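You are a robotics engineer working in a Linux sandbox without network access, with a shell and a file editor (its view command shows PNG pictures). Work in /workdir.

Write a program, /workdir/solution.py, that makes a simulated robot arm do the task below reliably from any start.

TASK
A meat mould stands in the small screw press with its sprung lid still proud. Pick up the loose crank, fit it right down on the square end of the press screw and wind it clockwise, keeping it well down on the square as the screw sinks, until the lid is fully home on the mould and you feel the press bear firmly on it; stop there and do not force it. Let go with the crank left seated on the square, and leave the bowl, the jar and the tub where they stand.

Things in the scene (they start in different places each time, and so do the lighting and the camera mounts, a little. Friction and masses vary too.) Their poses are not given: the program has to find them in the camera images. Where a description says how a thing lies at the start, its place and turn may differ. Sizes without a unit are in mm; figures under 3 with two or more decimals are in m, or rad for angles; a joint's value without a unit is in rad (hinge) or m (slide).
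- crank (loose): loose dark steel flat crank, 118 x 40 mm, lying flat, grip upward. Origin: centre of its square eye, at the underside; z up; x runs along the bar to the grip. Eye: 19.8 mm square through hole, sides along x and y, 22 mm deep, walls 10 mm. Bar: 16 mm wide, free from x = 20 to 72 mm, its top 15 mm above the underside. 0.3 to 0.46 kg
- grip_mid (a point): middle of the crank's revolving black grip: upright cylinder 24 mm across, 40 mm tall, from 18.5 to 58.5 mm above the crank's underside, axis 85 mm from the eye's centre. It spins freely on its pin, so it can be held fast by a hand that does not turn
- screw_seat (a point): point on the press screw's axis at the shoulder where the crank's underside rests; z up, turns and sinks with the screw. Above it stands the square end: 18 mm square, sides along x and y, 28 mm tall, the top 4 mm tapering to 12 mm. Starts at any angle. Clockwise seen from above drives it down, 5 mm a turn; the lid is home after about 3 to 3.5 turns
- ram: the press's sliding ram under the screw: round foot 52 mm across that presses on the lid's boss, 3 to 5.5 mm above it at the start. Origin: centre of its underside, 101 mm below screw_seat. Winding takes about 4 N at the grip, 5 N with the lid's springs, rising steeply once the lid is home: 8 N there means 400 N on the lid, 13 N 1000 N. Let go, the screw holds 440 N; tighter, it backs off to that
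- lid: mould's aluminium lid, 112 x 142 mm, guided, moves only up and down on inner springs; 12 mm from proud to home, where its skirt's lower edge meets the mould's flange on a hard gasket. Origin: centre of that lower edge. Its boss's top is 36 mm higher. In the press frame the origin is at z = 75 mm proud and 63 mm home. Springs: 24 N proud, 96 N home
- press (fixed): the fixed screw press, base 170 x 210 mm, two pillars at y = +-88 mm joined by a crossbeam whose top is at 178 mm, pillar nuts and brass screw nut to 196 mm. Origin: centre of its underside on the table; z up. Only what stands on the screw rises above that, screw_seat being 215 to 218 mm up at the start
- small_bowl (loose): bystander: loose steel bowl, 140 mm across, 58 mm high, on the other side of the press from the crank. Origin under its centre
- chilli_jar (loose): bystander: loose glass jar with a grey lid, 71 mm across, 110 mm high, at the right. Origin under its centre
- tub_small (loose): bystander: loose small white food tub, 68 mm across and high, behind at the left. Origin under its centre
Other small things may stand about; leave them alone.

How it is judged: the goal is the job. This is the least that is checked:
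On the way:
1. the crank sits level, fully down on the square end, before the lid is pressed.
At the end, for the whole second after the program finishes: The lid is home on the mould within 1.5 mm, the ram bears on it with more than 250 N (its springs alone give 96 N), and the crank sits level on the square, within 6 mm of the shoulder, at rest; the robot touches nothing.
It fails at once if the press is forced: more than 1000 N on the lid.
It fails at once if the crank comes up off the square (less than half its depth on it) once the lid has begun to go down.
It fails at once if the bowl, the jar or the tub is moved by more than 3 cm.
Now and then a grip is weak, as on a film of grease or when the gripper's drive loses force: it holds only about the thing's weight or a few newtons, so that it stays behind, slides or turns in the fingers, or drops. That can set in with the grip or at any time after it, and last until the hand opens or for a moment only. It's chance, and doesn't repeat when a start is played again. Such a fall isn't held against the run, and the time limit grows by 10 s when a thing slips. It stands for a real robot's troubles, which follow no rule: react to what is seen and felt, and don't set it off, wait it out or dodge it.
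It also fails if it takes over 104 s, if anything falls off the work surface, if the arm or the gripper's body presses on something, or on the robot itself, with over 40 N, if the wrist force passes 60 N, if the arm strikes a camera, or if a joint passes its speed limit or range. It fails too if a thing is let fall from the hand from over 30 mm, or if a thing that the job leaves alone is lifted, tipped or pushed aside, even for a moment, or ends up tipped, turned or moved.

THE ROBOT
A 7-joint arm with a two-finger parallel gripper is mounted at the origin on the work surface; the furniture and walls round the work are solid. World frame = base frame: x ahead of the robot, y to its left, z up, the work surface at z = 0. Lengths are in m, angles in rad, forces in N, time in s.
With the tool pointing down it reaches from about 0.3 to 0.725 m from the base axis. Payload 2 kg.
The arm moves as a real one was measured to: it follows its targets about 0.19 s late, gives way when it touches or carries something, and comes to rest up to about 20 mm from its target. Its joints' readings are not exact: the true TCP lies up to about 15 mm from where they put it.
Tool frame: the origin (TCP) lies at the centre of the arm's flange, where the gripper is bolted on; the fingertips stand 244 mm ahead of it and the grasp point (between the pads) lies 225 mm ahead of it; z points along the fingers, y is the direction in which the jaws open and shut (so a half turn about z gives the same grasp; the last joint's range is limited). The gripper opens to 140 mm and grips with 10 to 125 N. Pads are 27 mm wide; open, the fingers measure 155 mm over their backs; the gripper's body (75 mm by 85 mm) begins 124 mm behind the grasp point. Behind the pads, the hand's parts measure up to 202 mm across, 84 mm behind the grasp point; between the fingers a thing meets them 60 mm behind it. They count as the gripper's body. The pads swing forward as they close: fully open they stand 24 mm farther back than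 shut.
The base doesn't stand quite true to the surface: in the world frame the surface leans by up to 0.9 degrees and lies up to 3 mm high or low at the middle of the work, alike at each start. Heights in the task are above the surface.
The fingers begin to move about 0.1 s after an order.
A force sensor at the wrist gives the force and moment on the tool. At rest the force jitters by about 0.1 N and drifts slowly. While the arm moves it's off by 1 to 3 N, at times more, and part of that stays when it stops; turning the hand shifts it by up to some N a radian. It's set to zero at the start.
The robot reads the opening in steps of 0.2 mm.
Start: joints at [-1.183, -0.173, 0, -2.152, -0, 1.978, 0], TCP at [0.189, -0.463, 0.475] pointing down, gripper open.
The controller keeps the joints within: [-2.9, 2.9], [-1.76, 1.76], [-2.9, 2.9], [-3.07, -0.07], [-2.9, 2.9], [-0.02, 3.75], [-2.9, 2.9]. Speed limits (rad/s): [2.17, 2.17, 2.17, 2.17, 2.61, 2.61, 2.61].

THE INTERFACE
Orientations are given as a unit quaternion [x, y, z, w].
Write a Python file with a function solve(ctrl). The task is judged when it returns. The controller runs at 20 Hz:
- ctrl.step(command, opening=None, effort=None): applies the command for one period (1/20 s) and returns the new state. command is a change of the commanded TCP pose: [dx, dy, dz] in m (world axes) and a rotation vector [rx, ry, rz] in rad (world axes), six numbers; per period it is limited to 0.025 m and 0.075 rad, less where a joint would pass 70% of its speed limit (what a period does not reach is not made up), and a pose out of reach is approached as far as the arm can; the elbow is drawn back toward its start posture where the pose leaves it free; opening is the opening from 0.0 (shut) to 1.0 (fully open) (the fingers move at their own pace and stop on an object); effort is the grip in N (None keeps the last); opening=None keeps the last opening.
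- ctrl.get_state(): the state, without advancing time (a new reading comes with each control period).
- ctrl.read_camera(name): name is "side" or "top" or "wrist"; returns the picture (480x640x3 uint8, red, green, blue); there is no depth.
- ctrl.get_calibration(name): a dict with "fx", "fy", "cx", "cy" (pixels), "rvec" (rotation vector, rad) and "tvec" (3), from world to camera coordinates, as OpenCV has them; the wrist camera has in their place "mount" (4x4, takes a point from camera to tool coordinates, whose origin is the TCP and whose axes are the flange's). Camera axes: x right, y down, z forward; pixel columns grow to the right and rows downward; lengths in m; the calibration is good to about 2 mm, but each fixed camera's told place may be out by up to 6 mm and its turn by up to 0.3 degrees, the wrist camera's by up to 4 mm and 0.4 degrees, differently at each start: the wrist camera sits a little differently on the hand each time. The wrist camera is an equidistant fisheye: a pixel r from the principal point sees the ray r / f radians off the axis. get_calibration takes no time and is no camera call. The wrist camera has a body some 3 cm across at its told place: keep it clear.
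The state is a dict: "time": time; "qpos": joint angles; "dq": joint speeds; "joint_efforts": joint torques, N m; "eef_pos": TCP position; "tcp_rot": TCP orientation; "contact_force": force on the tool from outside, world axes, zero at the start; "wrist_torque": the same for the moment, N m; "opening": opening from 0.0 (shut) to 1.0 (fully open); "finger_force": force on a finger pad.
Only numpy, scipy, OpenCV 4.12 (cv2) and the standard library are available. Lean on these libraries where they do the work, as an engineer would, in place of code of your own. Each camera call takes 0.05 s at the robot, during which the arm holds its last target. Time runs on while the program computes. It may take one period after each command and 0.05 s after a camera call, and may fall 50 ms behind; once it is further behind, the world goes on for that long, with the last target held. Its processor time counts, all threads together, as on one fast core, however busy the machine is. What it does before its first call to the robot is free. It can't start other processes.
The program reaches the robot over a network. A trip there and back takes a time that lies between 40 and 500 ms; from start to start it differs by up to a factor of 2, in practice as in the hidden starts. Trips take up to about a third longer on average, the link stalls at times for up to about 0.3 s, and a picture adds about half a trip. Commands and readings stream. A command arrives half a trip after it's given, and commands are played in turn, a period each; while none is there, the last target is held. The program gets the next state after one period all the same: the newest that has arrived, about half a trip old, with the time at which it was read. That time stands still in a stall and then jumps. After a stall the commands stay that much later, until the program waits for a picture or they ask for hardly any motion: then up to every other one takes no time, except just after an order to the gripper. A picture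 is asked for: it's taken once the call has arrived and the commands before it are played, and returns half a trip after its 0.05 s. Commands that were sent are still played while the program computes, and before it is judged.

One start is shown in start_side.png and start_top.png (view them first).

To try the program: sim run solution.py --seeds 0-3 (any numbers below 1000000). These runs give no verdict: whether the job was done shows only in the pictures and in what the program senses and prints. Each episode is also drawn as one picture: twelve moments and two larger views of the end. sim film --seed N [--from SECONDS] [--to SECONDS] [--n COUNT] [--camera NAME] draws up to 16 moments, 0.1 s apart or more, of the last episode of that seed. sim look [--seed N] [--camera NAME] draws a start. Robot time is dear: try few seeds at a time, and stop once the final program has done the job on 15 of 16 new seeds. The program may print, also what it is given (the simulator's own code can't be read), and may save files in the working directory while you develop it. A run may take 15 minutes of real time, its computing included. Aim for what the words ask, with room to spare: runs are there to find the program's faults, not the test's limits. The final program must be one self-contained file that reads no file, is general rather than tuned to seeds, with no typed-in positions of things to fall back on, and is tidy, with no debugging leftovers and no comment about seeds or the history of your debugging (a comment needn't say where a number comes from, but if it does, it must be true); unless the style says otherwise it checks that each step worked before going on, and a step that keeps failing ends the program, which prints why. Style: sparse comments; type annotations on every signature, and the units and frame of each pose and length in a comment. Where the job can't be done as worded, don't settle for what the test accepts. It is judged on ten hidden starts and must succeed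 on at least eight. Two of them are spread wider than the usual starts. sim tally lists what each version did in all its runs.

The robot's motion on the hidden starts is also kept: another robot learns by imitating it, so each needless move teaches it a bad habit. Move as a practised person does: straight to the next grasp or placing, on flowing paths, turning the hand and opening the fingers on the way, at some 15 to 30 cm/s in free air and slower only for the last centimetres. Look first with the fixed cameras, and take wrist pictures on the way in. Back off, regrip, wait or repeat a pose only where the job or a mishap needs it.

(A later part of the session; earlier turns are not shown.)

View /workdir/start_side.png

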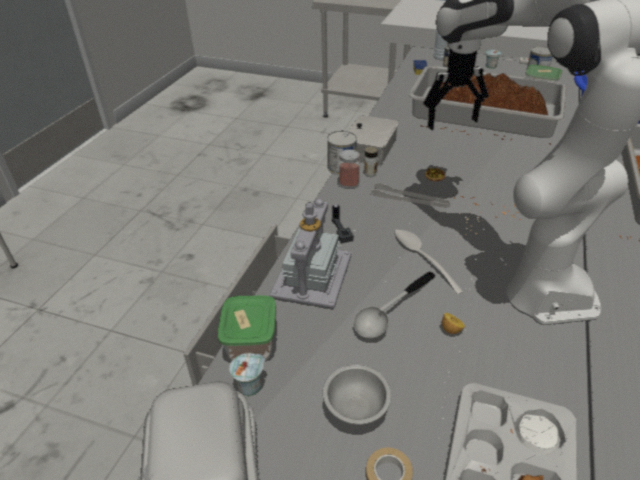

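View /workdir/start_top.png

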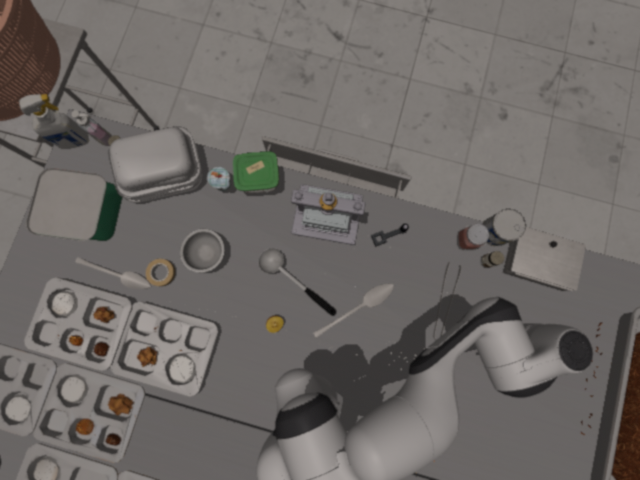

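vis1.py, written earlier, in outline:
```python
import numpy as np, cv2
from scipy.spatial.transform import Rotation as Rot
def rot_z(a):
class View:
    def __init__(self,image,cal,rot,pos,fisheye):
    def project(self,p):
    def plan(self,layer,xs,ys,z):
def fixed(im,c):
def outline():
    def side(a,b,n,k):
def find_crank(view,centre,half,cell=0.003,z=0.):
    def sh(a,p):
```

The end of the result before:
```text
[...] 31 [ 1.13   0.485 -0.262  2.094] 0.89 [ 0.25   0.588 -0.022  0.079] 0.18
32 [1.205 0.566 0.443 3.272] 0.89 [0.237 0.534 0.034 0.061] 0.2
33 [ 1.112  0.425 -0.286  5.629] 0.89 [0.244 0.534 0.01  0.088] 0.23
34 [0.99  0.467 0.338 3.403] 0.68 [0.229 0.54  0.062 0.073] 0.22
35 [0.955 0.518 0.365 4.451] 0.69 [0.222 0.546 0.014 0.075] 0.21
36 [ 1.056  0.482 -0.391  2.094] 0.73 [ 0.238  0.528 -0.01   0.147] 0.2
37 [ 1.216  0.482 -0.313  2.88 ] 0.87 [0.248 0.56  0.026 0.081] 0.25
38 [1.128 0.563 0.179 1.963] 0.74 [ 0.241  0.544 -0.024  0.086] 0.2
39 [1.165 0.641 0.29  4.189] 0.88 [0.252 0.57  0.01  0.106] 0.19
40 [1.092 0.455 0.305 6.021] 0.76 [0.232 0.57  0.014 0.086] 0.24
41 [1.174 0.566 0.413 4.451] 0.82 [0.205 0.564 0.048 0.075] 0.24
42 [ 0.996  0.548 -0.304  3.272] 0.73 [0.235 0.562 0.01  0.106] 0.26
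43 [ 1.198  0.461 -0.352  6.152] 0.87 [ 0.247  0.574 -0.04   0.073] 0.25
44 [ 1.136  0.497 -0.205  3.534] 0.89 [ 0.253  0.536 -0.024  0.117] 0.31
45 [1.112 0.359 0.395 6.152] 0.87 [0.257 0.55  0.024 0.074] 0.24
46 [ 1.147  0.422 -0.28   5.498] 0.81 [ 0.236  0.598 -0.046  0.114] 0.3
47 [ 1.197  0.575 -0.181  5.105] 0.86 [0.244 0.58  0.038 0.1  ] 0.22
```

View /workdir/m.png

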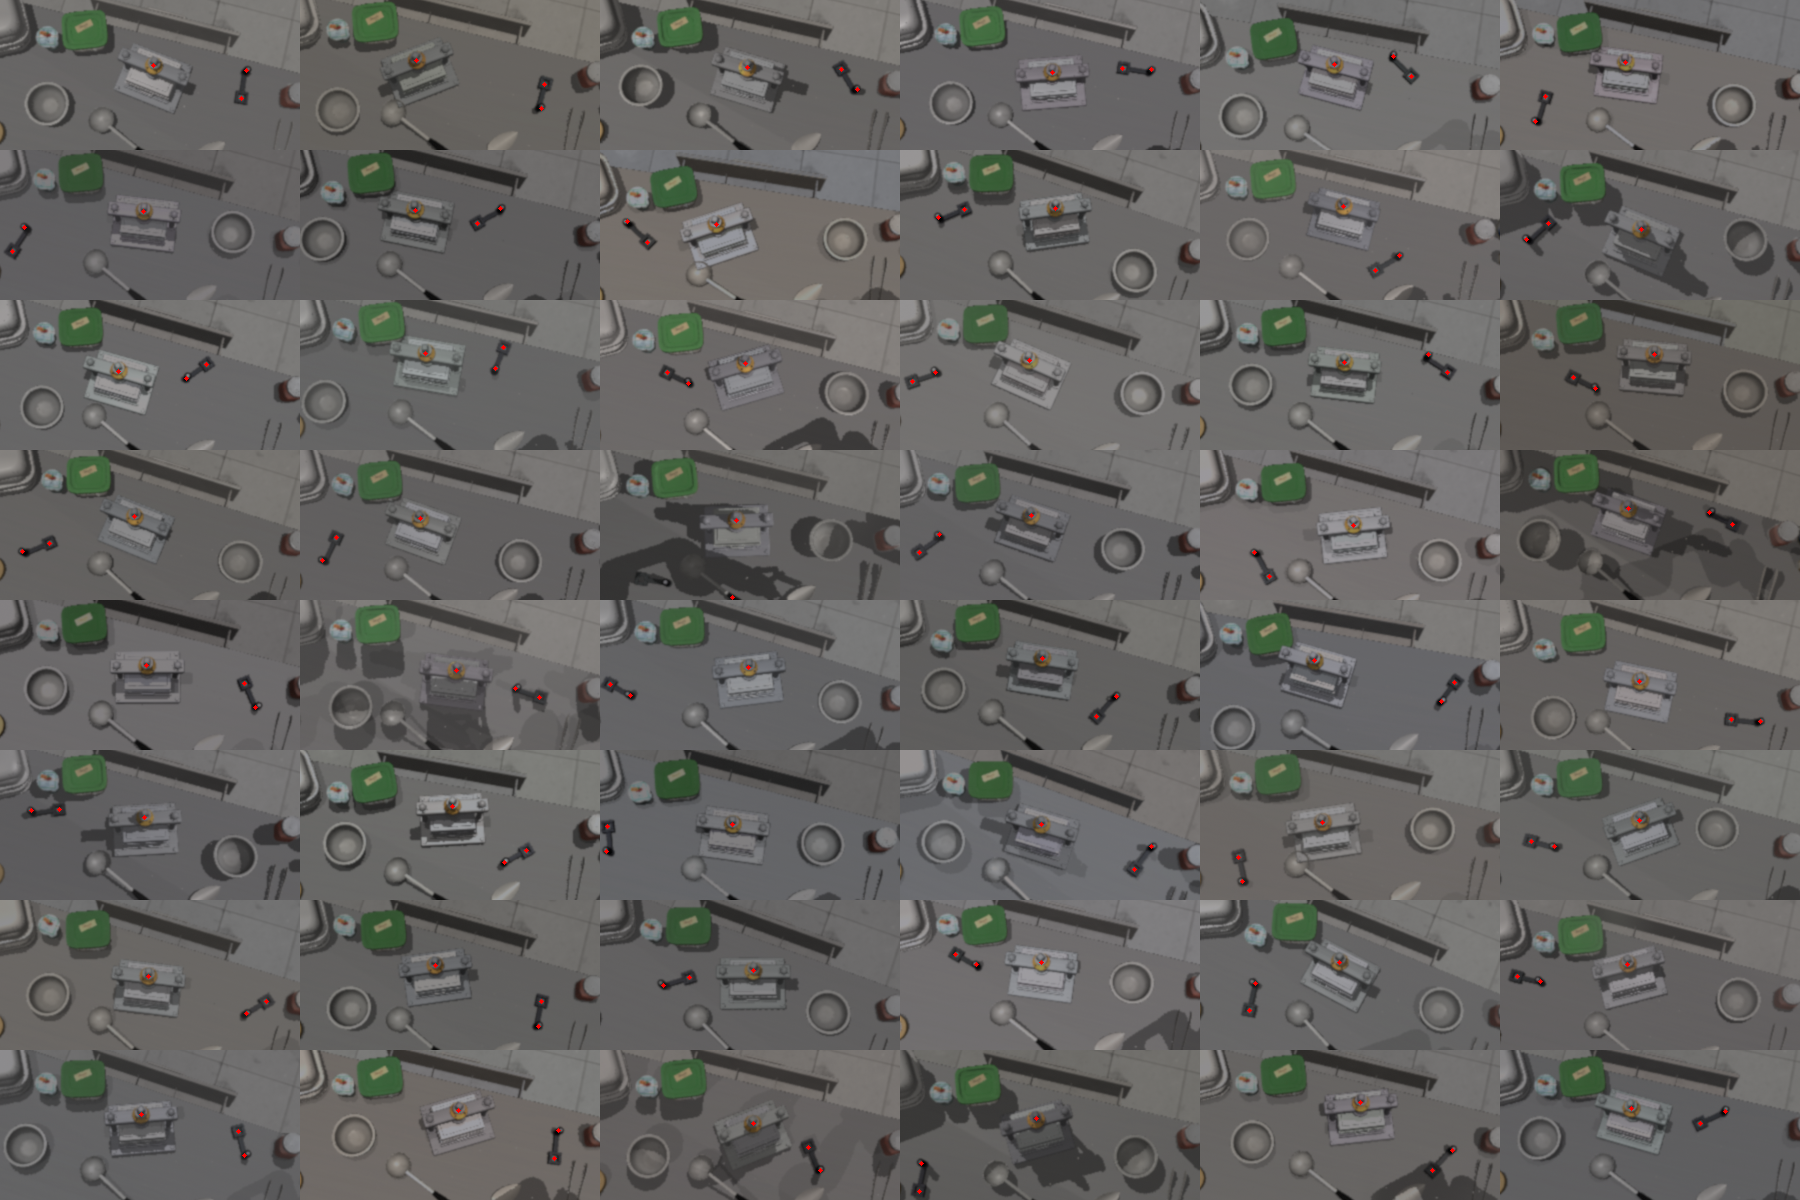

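```bash
cd /workdir; cat > e1b.py <<'E'
import pickle
DOWN=np.diag([1.,-1,-1])
class Arm:
    def __init__(s,ctrl):
        s.c=ctrl; s.s=ctrl.get_state(); s.p=s.s['eef_pos'].copy(); s.R=Rot.from_quat(s.s['tcp_rot']); s.log=[]; s.pics=[]
        s.yaw=s.s['qpos'][0]-s.s['qpos'][6]; s.cal={n:ctrl.get_calibration(n) for n in ('top','side','wrist')}; s.tag=''
    def step(s,p,yaw,o=None,e=None):
        R=Rot.from_matrix(rot_z(yaw)@DOWN)
        s.s=s.c.step(np.r_[p-s.p,(R*s.R.inv()).as_rotvec()],o,e); s.p=np.array(p,float); s.R=R; s.yaw=yaw
        s.log.append(dict(s.s,cp=s.p.copy(),cy=yaw,tag=s.tag))
    def move(s,p,yaw=None,v=.2,o=None,wait=0):
        p=np.array(p,float); p0=s.p.copy(); y0=s.yaw; yaw=y0 if yaw is None else yaw
        n=int(max(np.linalg.norm(p-p0)/v,abs(yaw-y0)/.9,.3)*20)
        for i in range(1,n+1):
            u=.5-.5*np.cos(np.pi*i/n); s.step(p0+(p-p0)*u,y0+(yaw-y0)*u,o)
        s.wait(wait)
    def wait(s,t,o=None,e=None):
        for i in range(int(t*20)): s.step(s.p,s.yaw,o,e)
    def servo(s,p,yaw,k=2):
        for i in range(k):
            R=Rot.from_quat(s.s['tcp_rot']).as_matrix()
            g=s.s['eef_pos']+R[:,2]*.24+[0,0,.24]
            ey=(yaw-np.arctan2(R[1,0],R[0,0])+np.pi)%(2*np.pi)-np.pi
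            s.move(s.p+(p-g),s.yaw+ey,wait=.7)
    def pic(s,n):
        im=s.c.read_camera(n); s.s=s.c.get_state(); s.pics.append((n,im,s.s,s.tag))
        if n!='wrist': return fixed(im,s.cal[n])
        R=Rot.from_quat(s.s['tcp_rot']).as_matrix(); M=s.cal[n]['mount']
        return View(im,s.cal[n],R@M[:3,:3],s.s['eef_pos']+R@M[:3,3],True)
def solve(ctrl):
    a=Arm(ctrl)
    try:
        top=a.pic('top'); a.pic('side')
        _,x,y,yaw=find_crank(top,(.5,0),(.25,.5))[0]; _,nx,ny,_=find_nut(top); print(x,y,yaw,nx,ny)
        b=np.arctan2(y,x); yaw=b+(yaw-b+np.pi)%(2*np.pi)-np.pi
        g=np.array([x,y,0])+rot_z(yaw)@[.04,0,0]
        a.tag='hover'; a.move(g+[0,0,.36],yaw,o=.45,wait=1); v=a.pic('wrist')
        sc,x,y,y2=find_crank(v,(x,y),(.03,.03),.0015)[0]; print(sc,x,y,y2)
        g=np.array([x,y,0])+rot_z(yaw)@[.04,0,0]
        a.tag='low'; a.move(g+[0,0,.29],yaw,wait=.7); a.servo(g+[0,0,.28],yaw,1); v=a.pic('wrist')
        sc,x,y,y2=find_crank(v,(x,y),(.03,.03),.0015)[0]; print(sc,x,y,y2)
        g=np.array([x,y,0])+rot_z(yaw)@[.04,0,0]
        a.servo(g+[0,0,.27],yaw,1)
        a.tag='touch'; a.wait(.7,.25); f0=a.s['contact_force'][2]
        for i in range(80):
            a.step(a.p-[0,0,.0007],a.yaw)
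            if a.s['contact_force'][2]-f0>5: break
        print('touch',a.s['eef_pos'],a.s['opening']); a.pic('wrist')
        a.servo(g+[0,0,a.s['eef_pos'][2]+.004],yaw,1)
        a.tag='close'; a.wait(1.2,0,60); a.pic('wrist')
        a.tag='lift'; a.move(a.p+[0,0,.29],wait=.7); a.pic('wrist')
        a.tag='press'; g=np.array([nx,ny,0])+rot_z(yaw)@[.04,0,0]
        for dx,z in (.04,.54),(.03,.51),(0,.51):
            q=g+rot_z(yaw)@[dx,0,z]; a.move(q,wait=.7); a.servo(q,yaw,1); a.pic('wrist')
        a.pic('side'); a.pic('top')
        a.tag='steps'
        for ax in range(3):
            for d in [1]*5+[-1]*5: a.step(a.p+np.eye(3)[ax]*d*.002,a.yaw); a.wait(.5)
        a.pic('wrist')
    finally: pickle.dump((a.cal,a.log,a.pics),open('d/e1.pkl','wb'))
E
cat vis1.py e1b.py > e1.py; sim run e1.py --seeds 0
cat > a1.py <<'E'
import pickle,cv2,numpy as np
cal,log,pics=pickle.load(open('d/e1.pkl','rb'))
w=[p[1][...,::-1] for p in pics if p[0]=='wrist']
cv2.imwrite('m.png',np.vstack([np.hstack(w[i*3:i*3+3]) for i in range(3)]))
E
python3 a1.py; python3 -c "import matplotlib"
```

View /workdir/m.png

```text
seed 0: ran (41.67 s, 0.33 s of it while the program computed)
  peaks (forces smoothed over 0.04 s; joint_speed as a share of its limit): {'wrist_N': 9.22, 'joint_speed': 0.28}
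  printed:
    0.4940000000000003 -0.3129999999999997 6.152285613280012 0.5600000000000003 -0.025999999999999746
    1.0848757028579712 0.49650000000000044 -0.3254999999999996 6.021385919380437
    1.0663177967071533 0.49750000000000055 -0.3244999999999995 6.152285613280012
    touch [ 0.53981039 -0.32931196  0.25620446] 0.2491714285714286
seed 0 drawn, picture: /workdir/pics/film_2_0.png
1 run
Traceback (most recent call last):
  File "<string>", line 1, in <module>
    import matplotlib
ModuleNotFoundError: No module named 'matplotlib'
```

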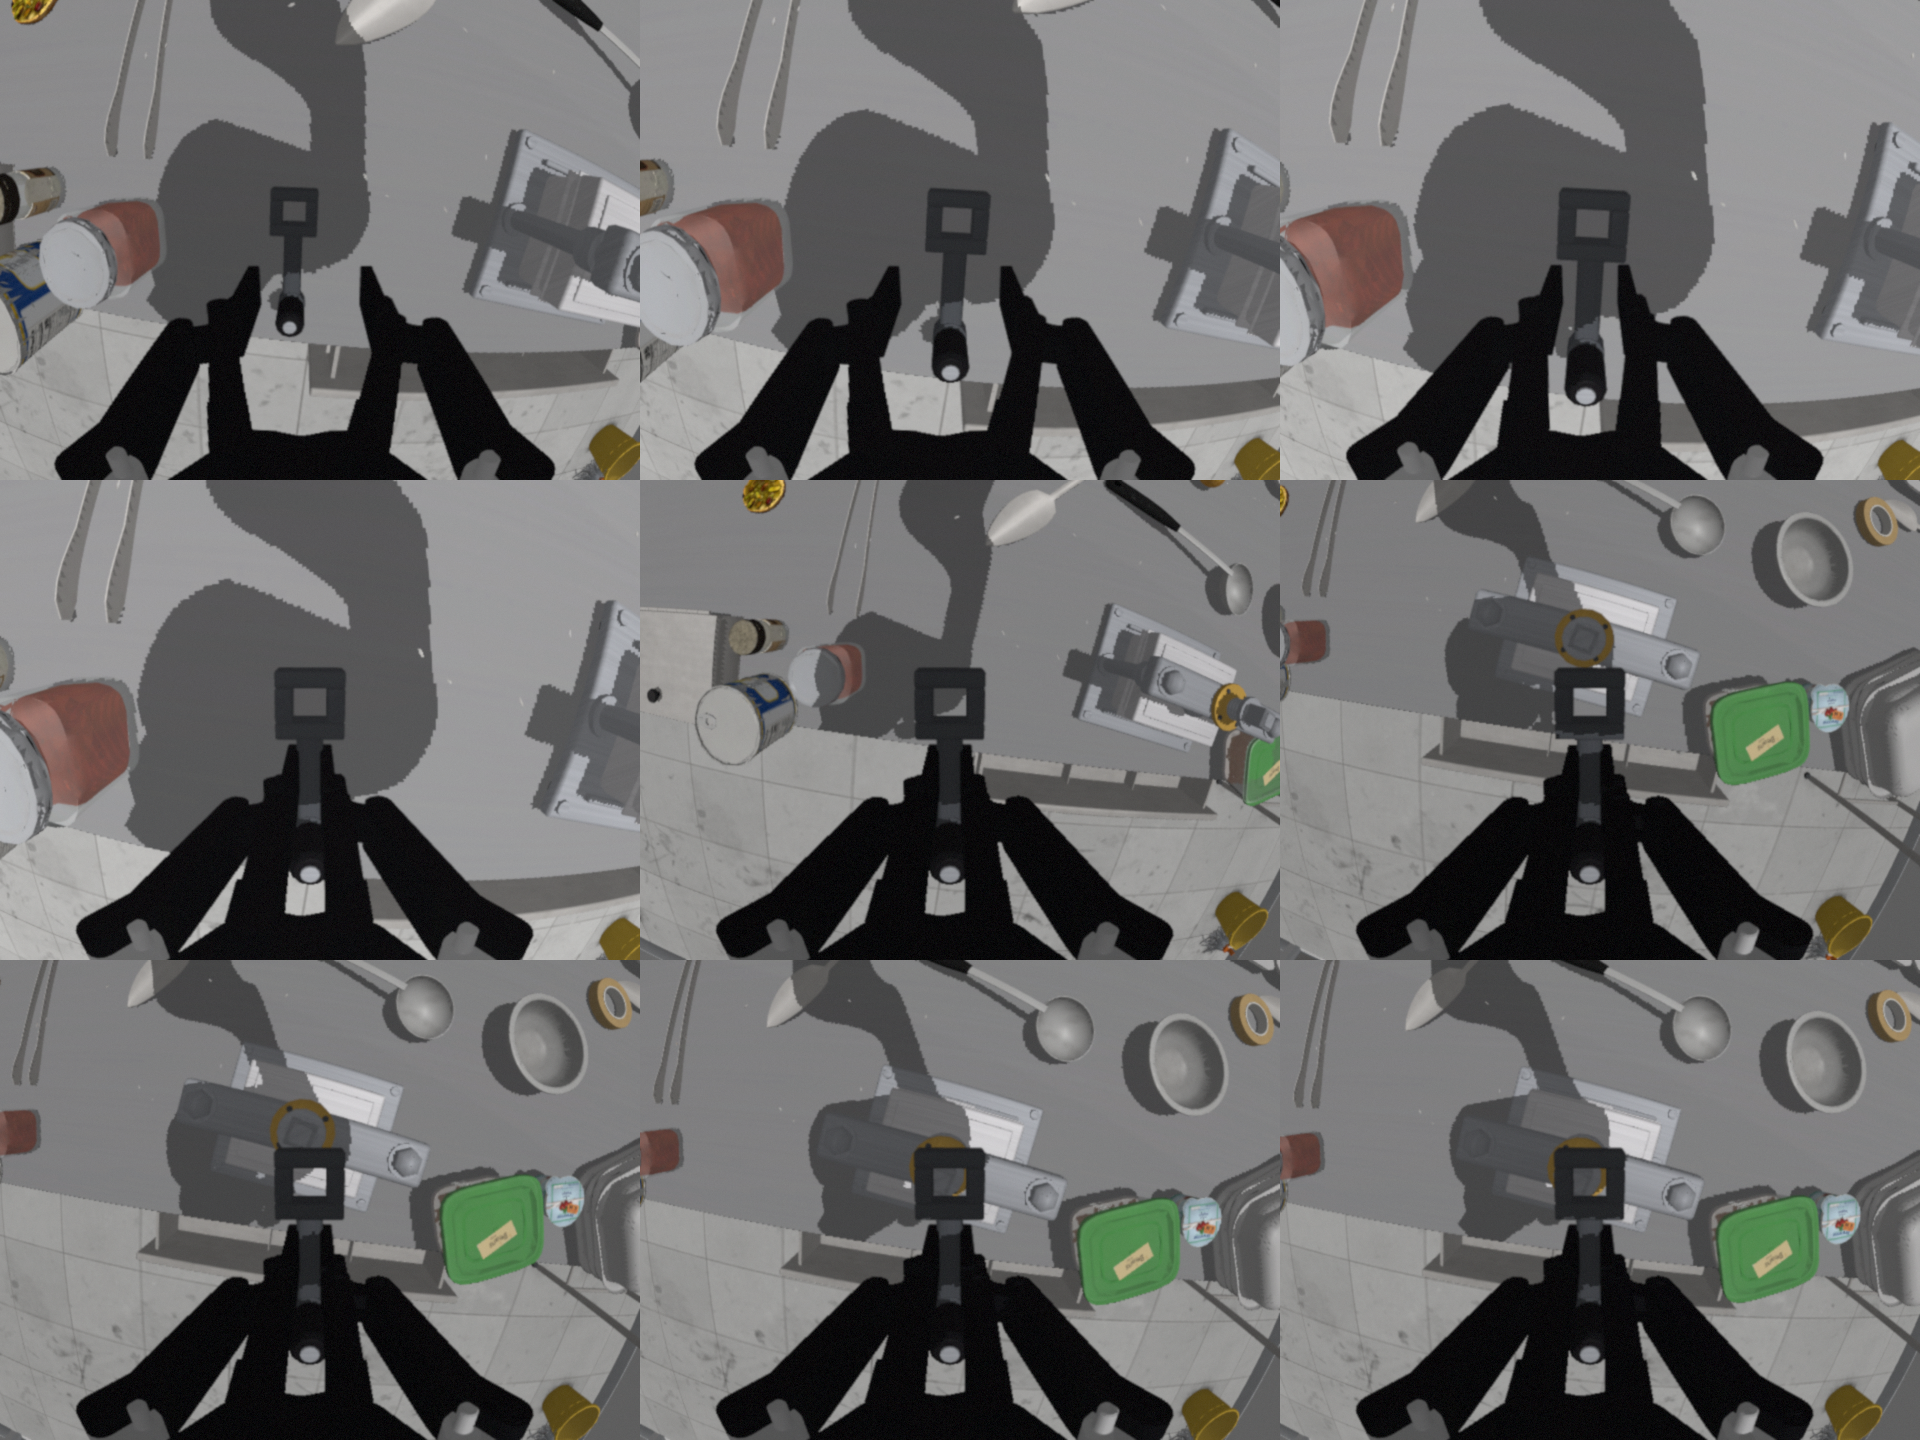

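```bash
cd /workdir; cat > plot.py <<'E'
import cv2,numpy as np
COL=[(0,0,220),(0,150,0),(220,0,0),(0,150,200),(180,0,180),(100,100,100)]
def plot(panels,t,fn='p.png',W=1700,H=210):
    out=[]
    for name,ys in panels:
        ys=np.array(ys,float).reshape(len(t),-1); im=np.full((H,W,3),255,np.uint8)
        lo,hi=np.nanmin(ys),np.nanmax(ys)+1e-9
        X=lambda x:(60+(np.array(x)-t[0])/(t[-1]-t[0])*(W-70)); Y=lambda y:H-15-(np.array(y)-lo)/(hi-lo)*(H-30)
        def ticks(a,b,n):
            s=10**np.floor(np.log10((b-a)/n)); s*=min(k for k in (1,2,5,10) if (b-a)/(s*k)<=n); return np.arange(np.ceil(a/s)*s,b,s)
        for y in ticks(lo,hi,8): cv2.line(im,(60,int(Y(y))),(W,int(Y(y))),(220,)*3); cv2.putText(im,f'{y:.4g}' if abs(y)>1e-9 else '0',(2,int(Y(y))+4),0,.4,(0,0,0))
        for x in ticks(t[0],t[-1],30): cv2.line(im,(int(X(x)),0),(int(X(x)),H),(220,)*3); cv2.putText(im,f'{x:.4g}',(int(X(x)),H-3),0,.4,(0,0,0))
        for k in range(ys.shape[1]): cv2.polylines(im,[np.c_[X(t),Y(np.nan_to_num(ys[:,k]))].astype(np.int32)],False,COL[k%6],1,cv2.LINE_AA)
        cv2.putText(im,name,(70,14),0,.5,(0,0,0)); out.append(im)
    cv2.imwrite(fn,np.vstack(out))
E
cat > a1.py <<'E'
import pickle,cv2,numpy as np
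from plot import plot
from vis1 import *
cal,log,pics=pickle.load(open('d/e1.pkl','rb'))
w=[p[1][...,::-1] for p in pics if p[0]=='wrist']
def z(im,x,y,r=50,g=2.2): return cv2.resize(np.clip(im[y-r:y+r,x-r:x+r]*g,0,255).astype('u1'),(600,600),interpolation=cv2.INTER_CUBIC)
sd=[p[1][...,::-1] for p in pics if p[0]=='side']
cv2.imwrite('m.png',np.vstack([np.hstack([z(w[5],305,158),z(w[6],305,170),z(w[7],305,215)]),np.hstack([z(w[4],585,230,g=1.3),z(w[3],310,222),z(sd[0],310,225,30,1.3)])]))
L=lambda k:np.array([l[k] for l in log])
t=L('time'); R=Rot.from_quat(L('tcp_rot')); Rc=Rot.from_matrix([rot_z(y)@np.diag([1,-1,-1]) for y in L('cy')])
er=(R*Rc.inv()).as_rotvec()
tip=L('eef_pos')+R.apply([0,0,.24]); ct=L('cp')-[0,0,.24]
plot([('cmd',L('cp')),('err tcp mm',np.clip((L('eef_pos')-L('cp'))*1e3,-25,25)),('err tip',np.clip((tip-ct)*1e3,-25,25)),('rot deg',np.clip(np.degrees(er),-4,4)),('F',L('contact_force')),('M',L('wrist_torque')),('op',np.c_[L('opening'),L('finger_force')/100])],t)
m=L('tag')=='steps'
plot([(f'ax{k}',np.c_[tip[m,k]-tip[m,k][0],ct[m,k]-ct[m,k][0]]*1e3) for k in range(3)],t[m],'p2.png')
E
python3 a1.py
```

View /workdir/m.png

View /workdir/p.png

View /workdir/p2.png

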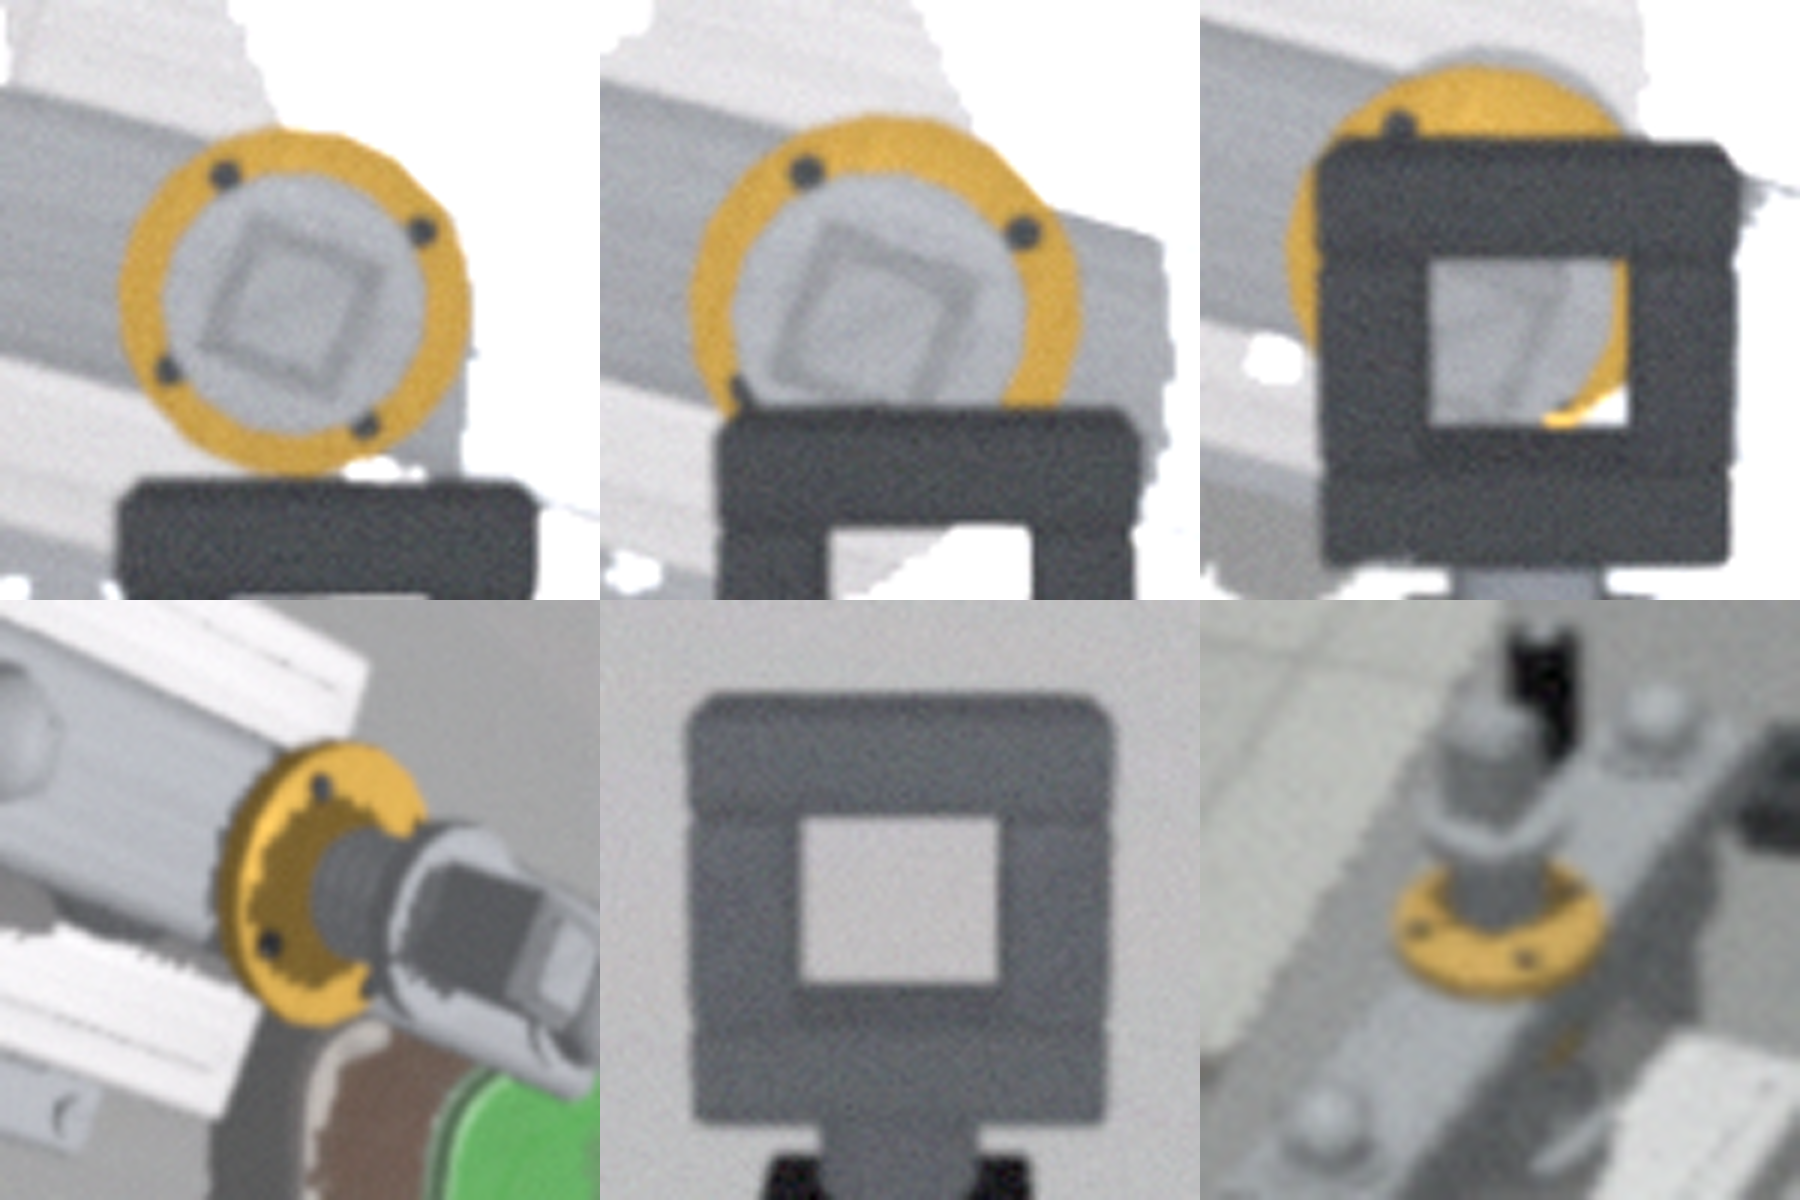

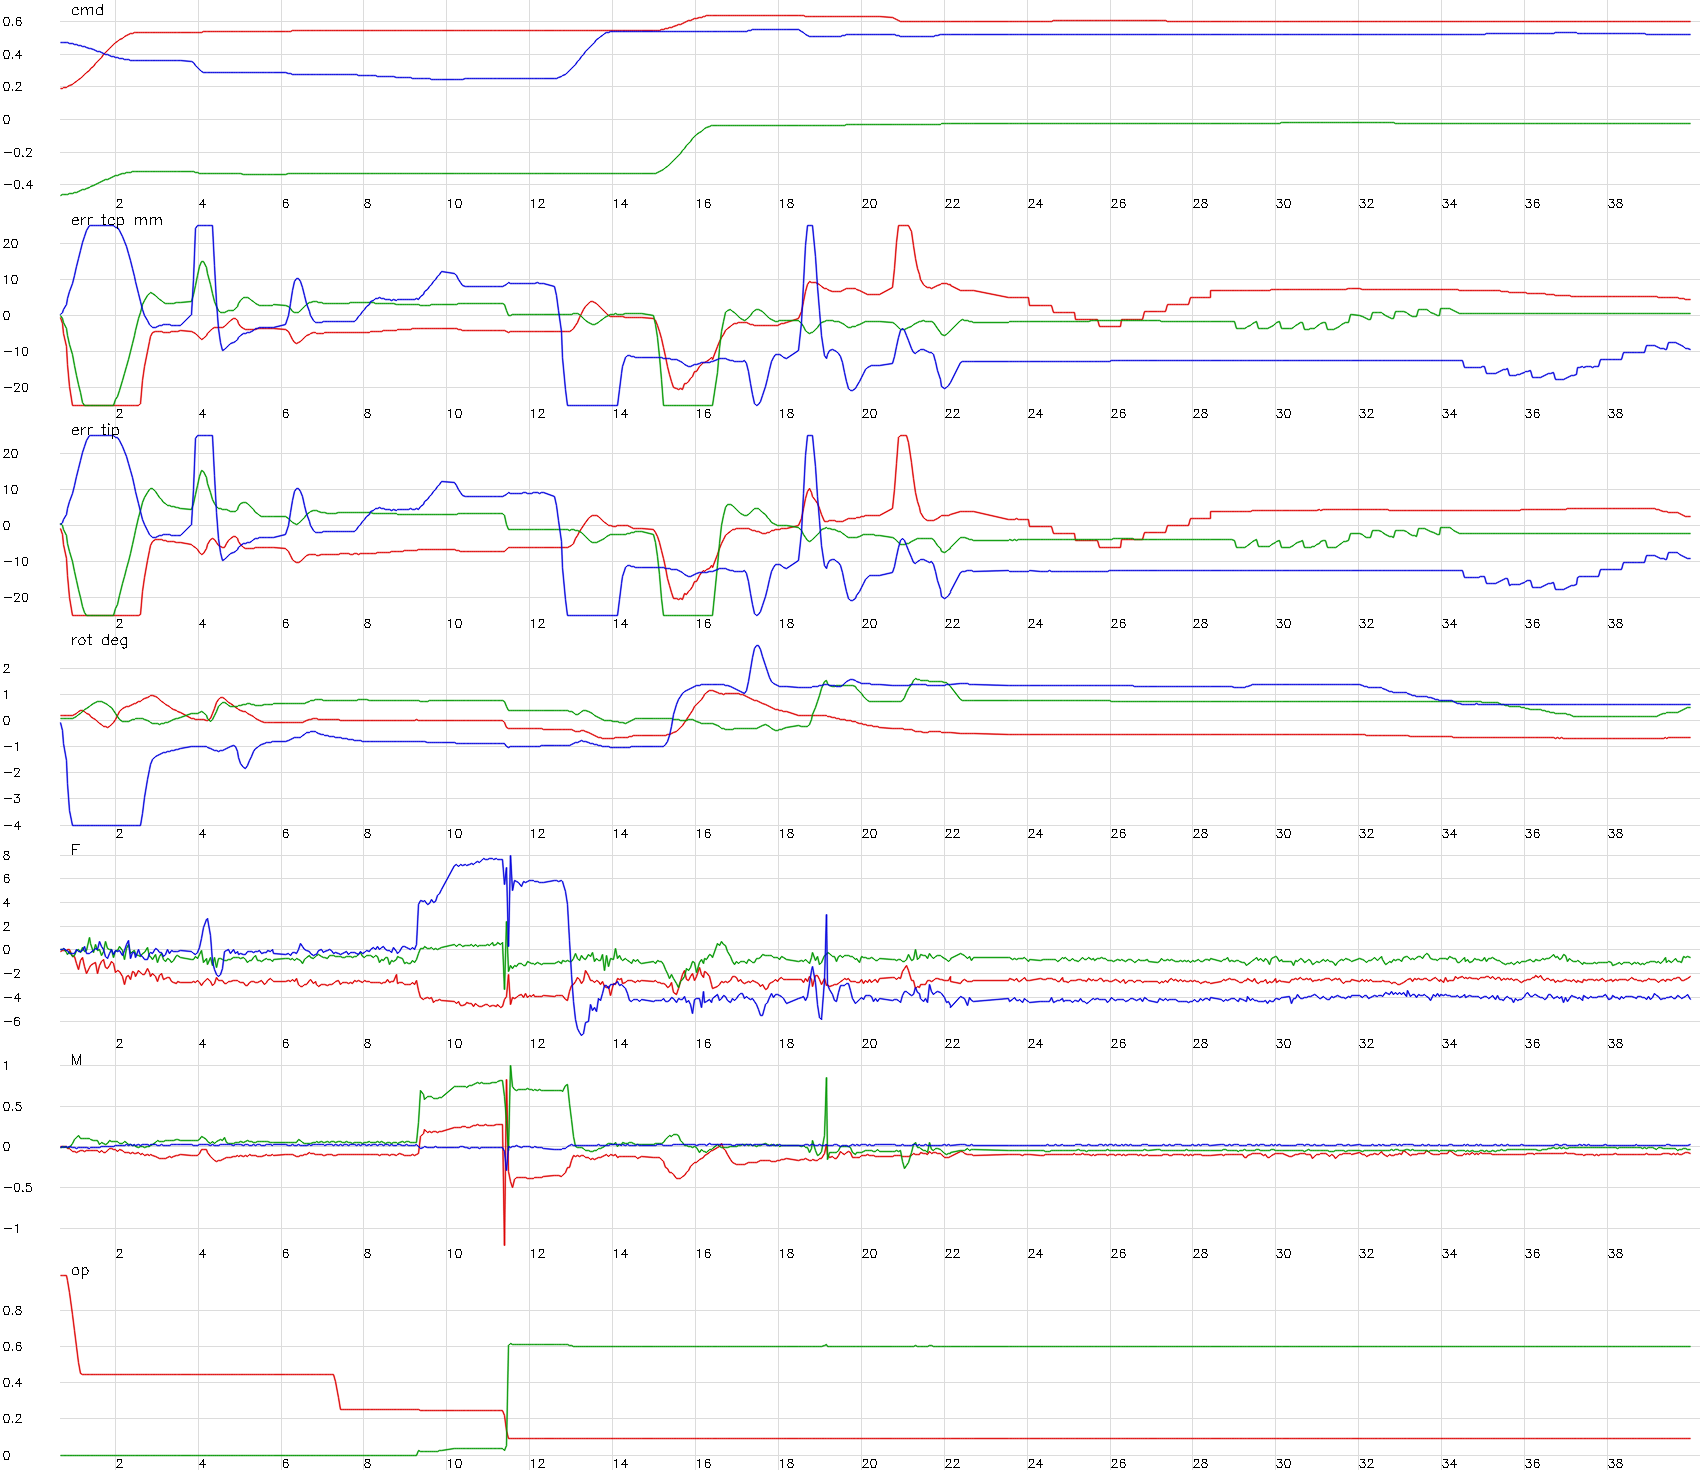

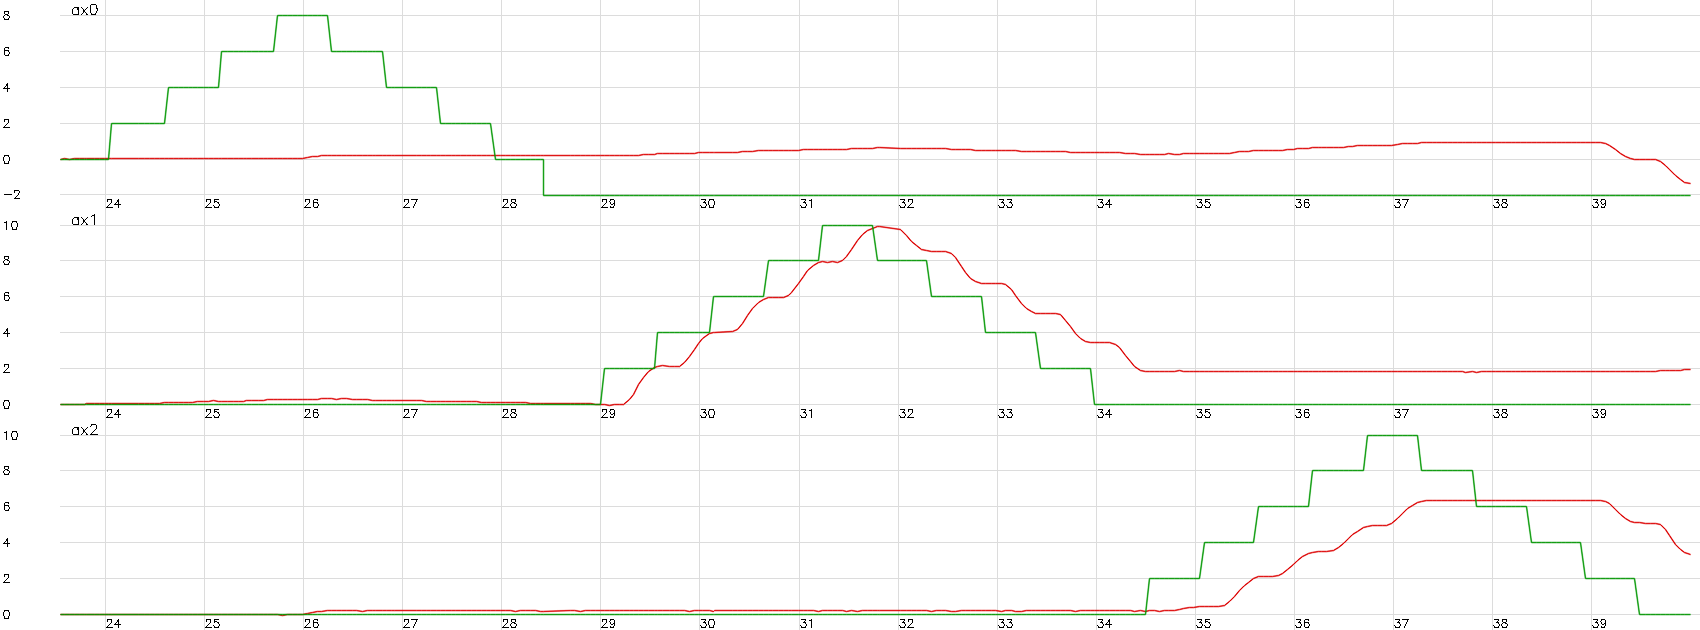

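```bash
cd /workdir; cat > kin.py <<'E'
import numpy as np
DH=[(0,.333,0),(0,0,-np.pi/2),(0,.316,np.pi/2),(.0825,0,np.pi/2),(-.0825,.384,-np.pi/2),(0,0,np.pi/2),(.088,.107,np.pi/2)]
def fk(q):
    T=np.eye(4); zs=[];ps=[]
    for (a,d,al),t in zip(DH,q):
        ca,sa,c,s=np.cos(al),np.sin(al),np.cos(t),np.sin(t)
        T=T@np.array([[c,-s,0,a],[s*ca,c*ca,-sa,-d*sa],[s*sa,c*sa,ca,d*ca],[0,0,0,1]]); zs.append(T[:3,2]); ps.append(T[:3,3])
    zs=np.array(zs)
    return T,np.vstack([np.cross(zs,T[:3,3]-np.array(ps)).T,zs.T])
E
cat > a2.py <<'E'
import pickle,cv2,numpy as np
from plot import plot
from vis1 import *
from kin import *
np.set_printoptions(precision=4,suppress=True,linewidth=150)
cal,log,pics=pickle.load(open('d/e1.pkl','rb'))
L=lambda k:np.array([l[k] for l in log])
t=L('time'); q=L('qpos')
for i in 0,200,500: T,J=fk(q[i]); print(q[i],T[:3,3]-log[i]['eef_pos'],(Rot.from_matrix(T[:3,:3])*Rot.from_quat(log[i]['tcp_rot']).inv()).as_rotvec())
q0=np.array([-1.183, -0.173, 0, -2.152, -0, 1.978, 0])
qc=[]
for l in log:
    x=l['qpos'].copy()
    for k in range(4):
        T,J=fk(x); e=np.r_[l['cp']-T[:3,3],Rot.from_matrix(rot_z(l['cy'])@np.diag([1,-1,-1])@T[:3,:3].T).as_rotvec()]
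        x+=np.linalg.pinv(J)@e
    qc.append(x)
qc=np.array(qc)
e=qc[:-6]-q[6:]
plot([(f'j{k+1} err mrad / dq*0.5 / pos',np.c_[np.clip(e[:,k]*1e3,-40,40),np.clip(L('dq')[6:,k]*500,-40,40)]) for k in range(7)]+[('q3,q5',q[6:,[2,4]])],t[6:],H=180)
E
python3 a2.py
```

View /workdir/p.png

```text
[-1.183  -0.1706 -0.     -2.1526 -0.      1.9784 -0.    ] [-0.  0. -0.] [-0.  0. -0.]
[-0.5686  0.4678  0.0221 -1.8902 -0.0249  2.3477 -0.4   ] [-0. -0. -0.] [-0.  0.  0.]
[-0.0619  0.1437  0.0163 -1.6853 -0.013   1.8169  0.0889] [-0. -0. -0.] [-0.  0.  0.]
```

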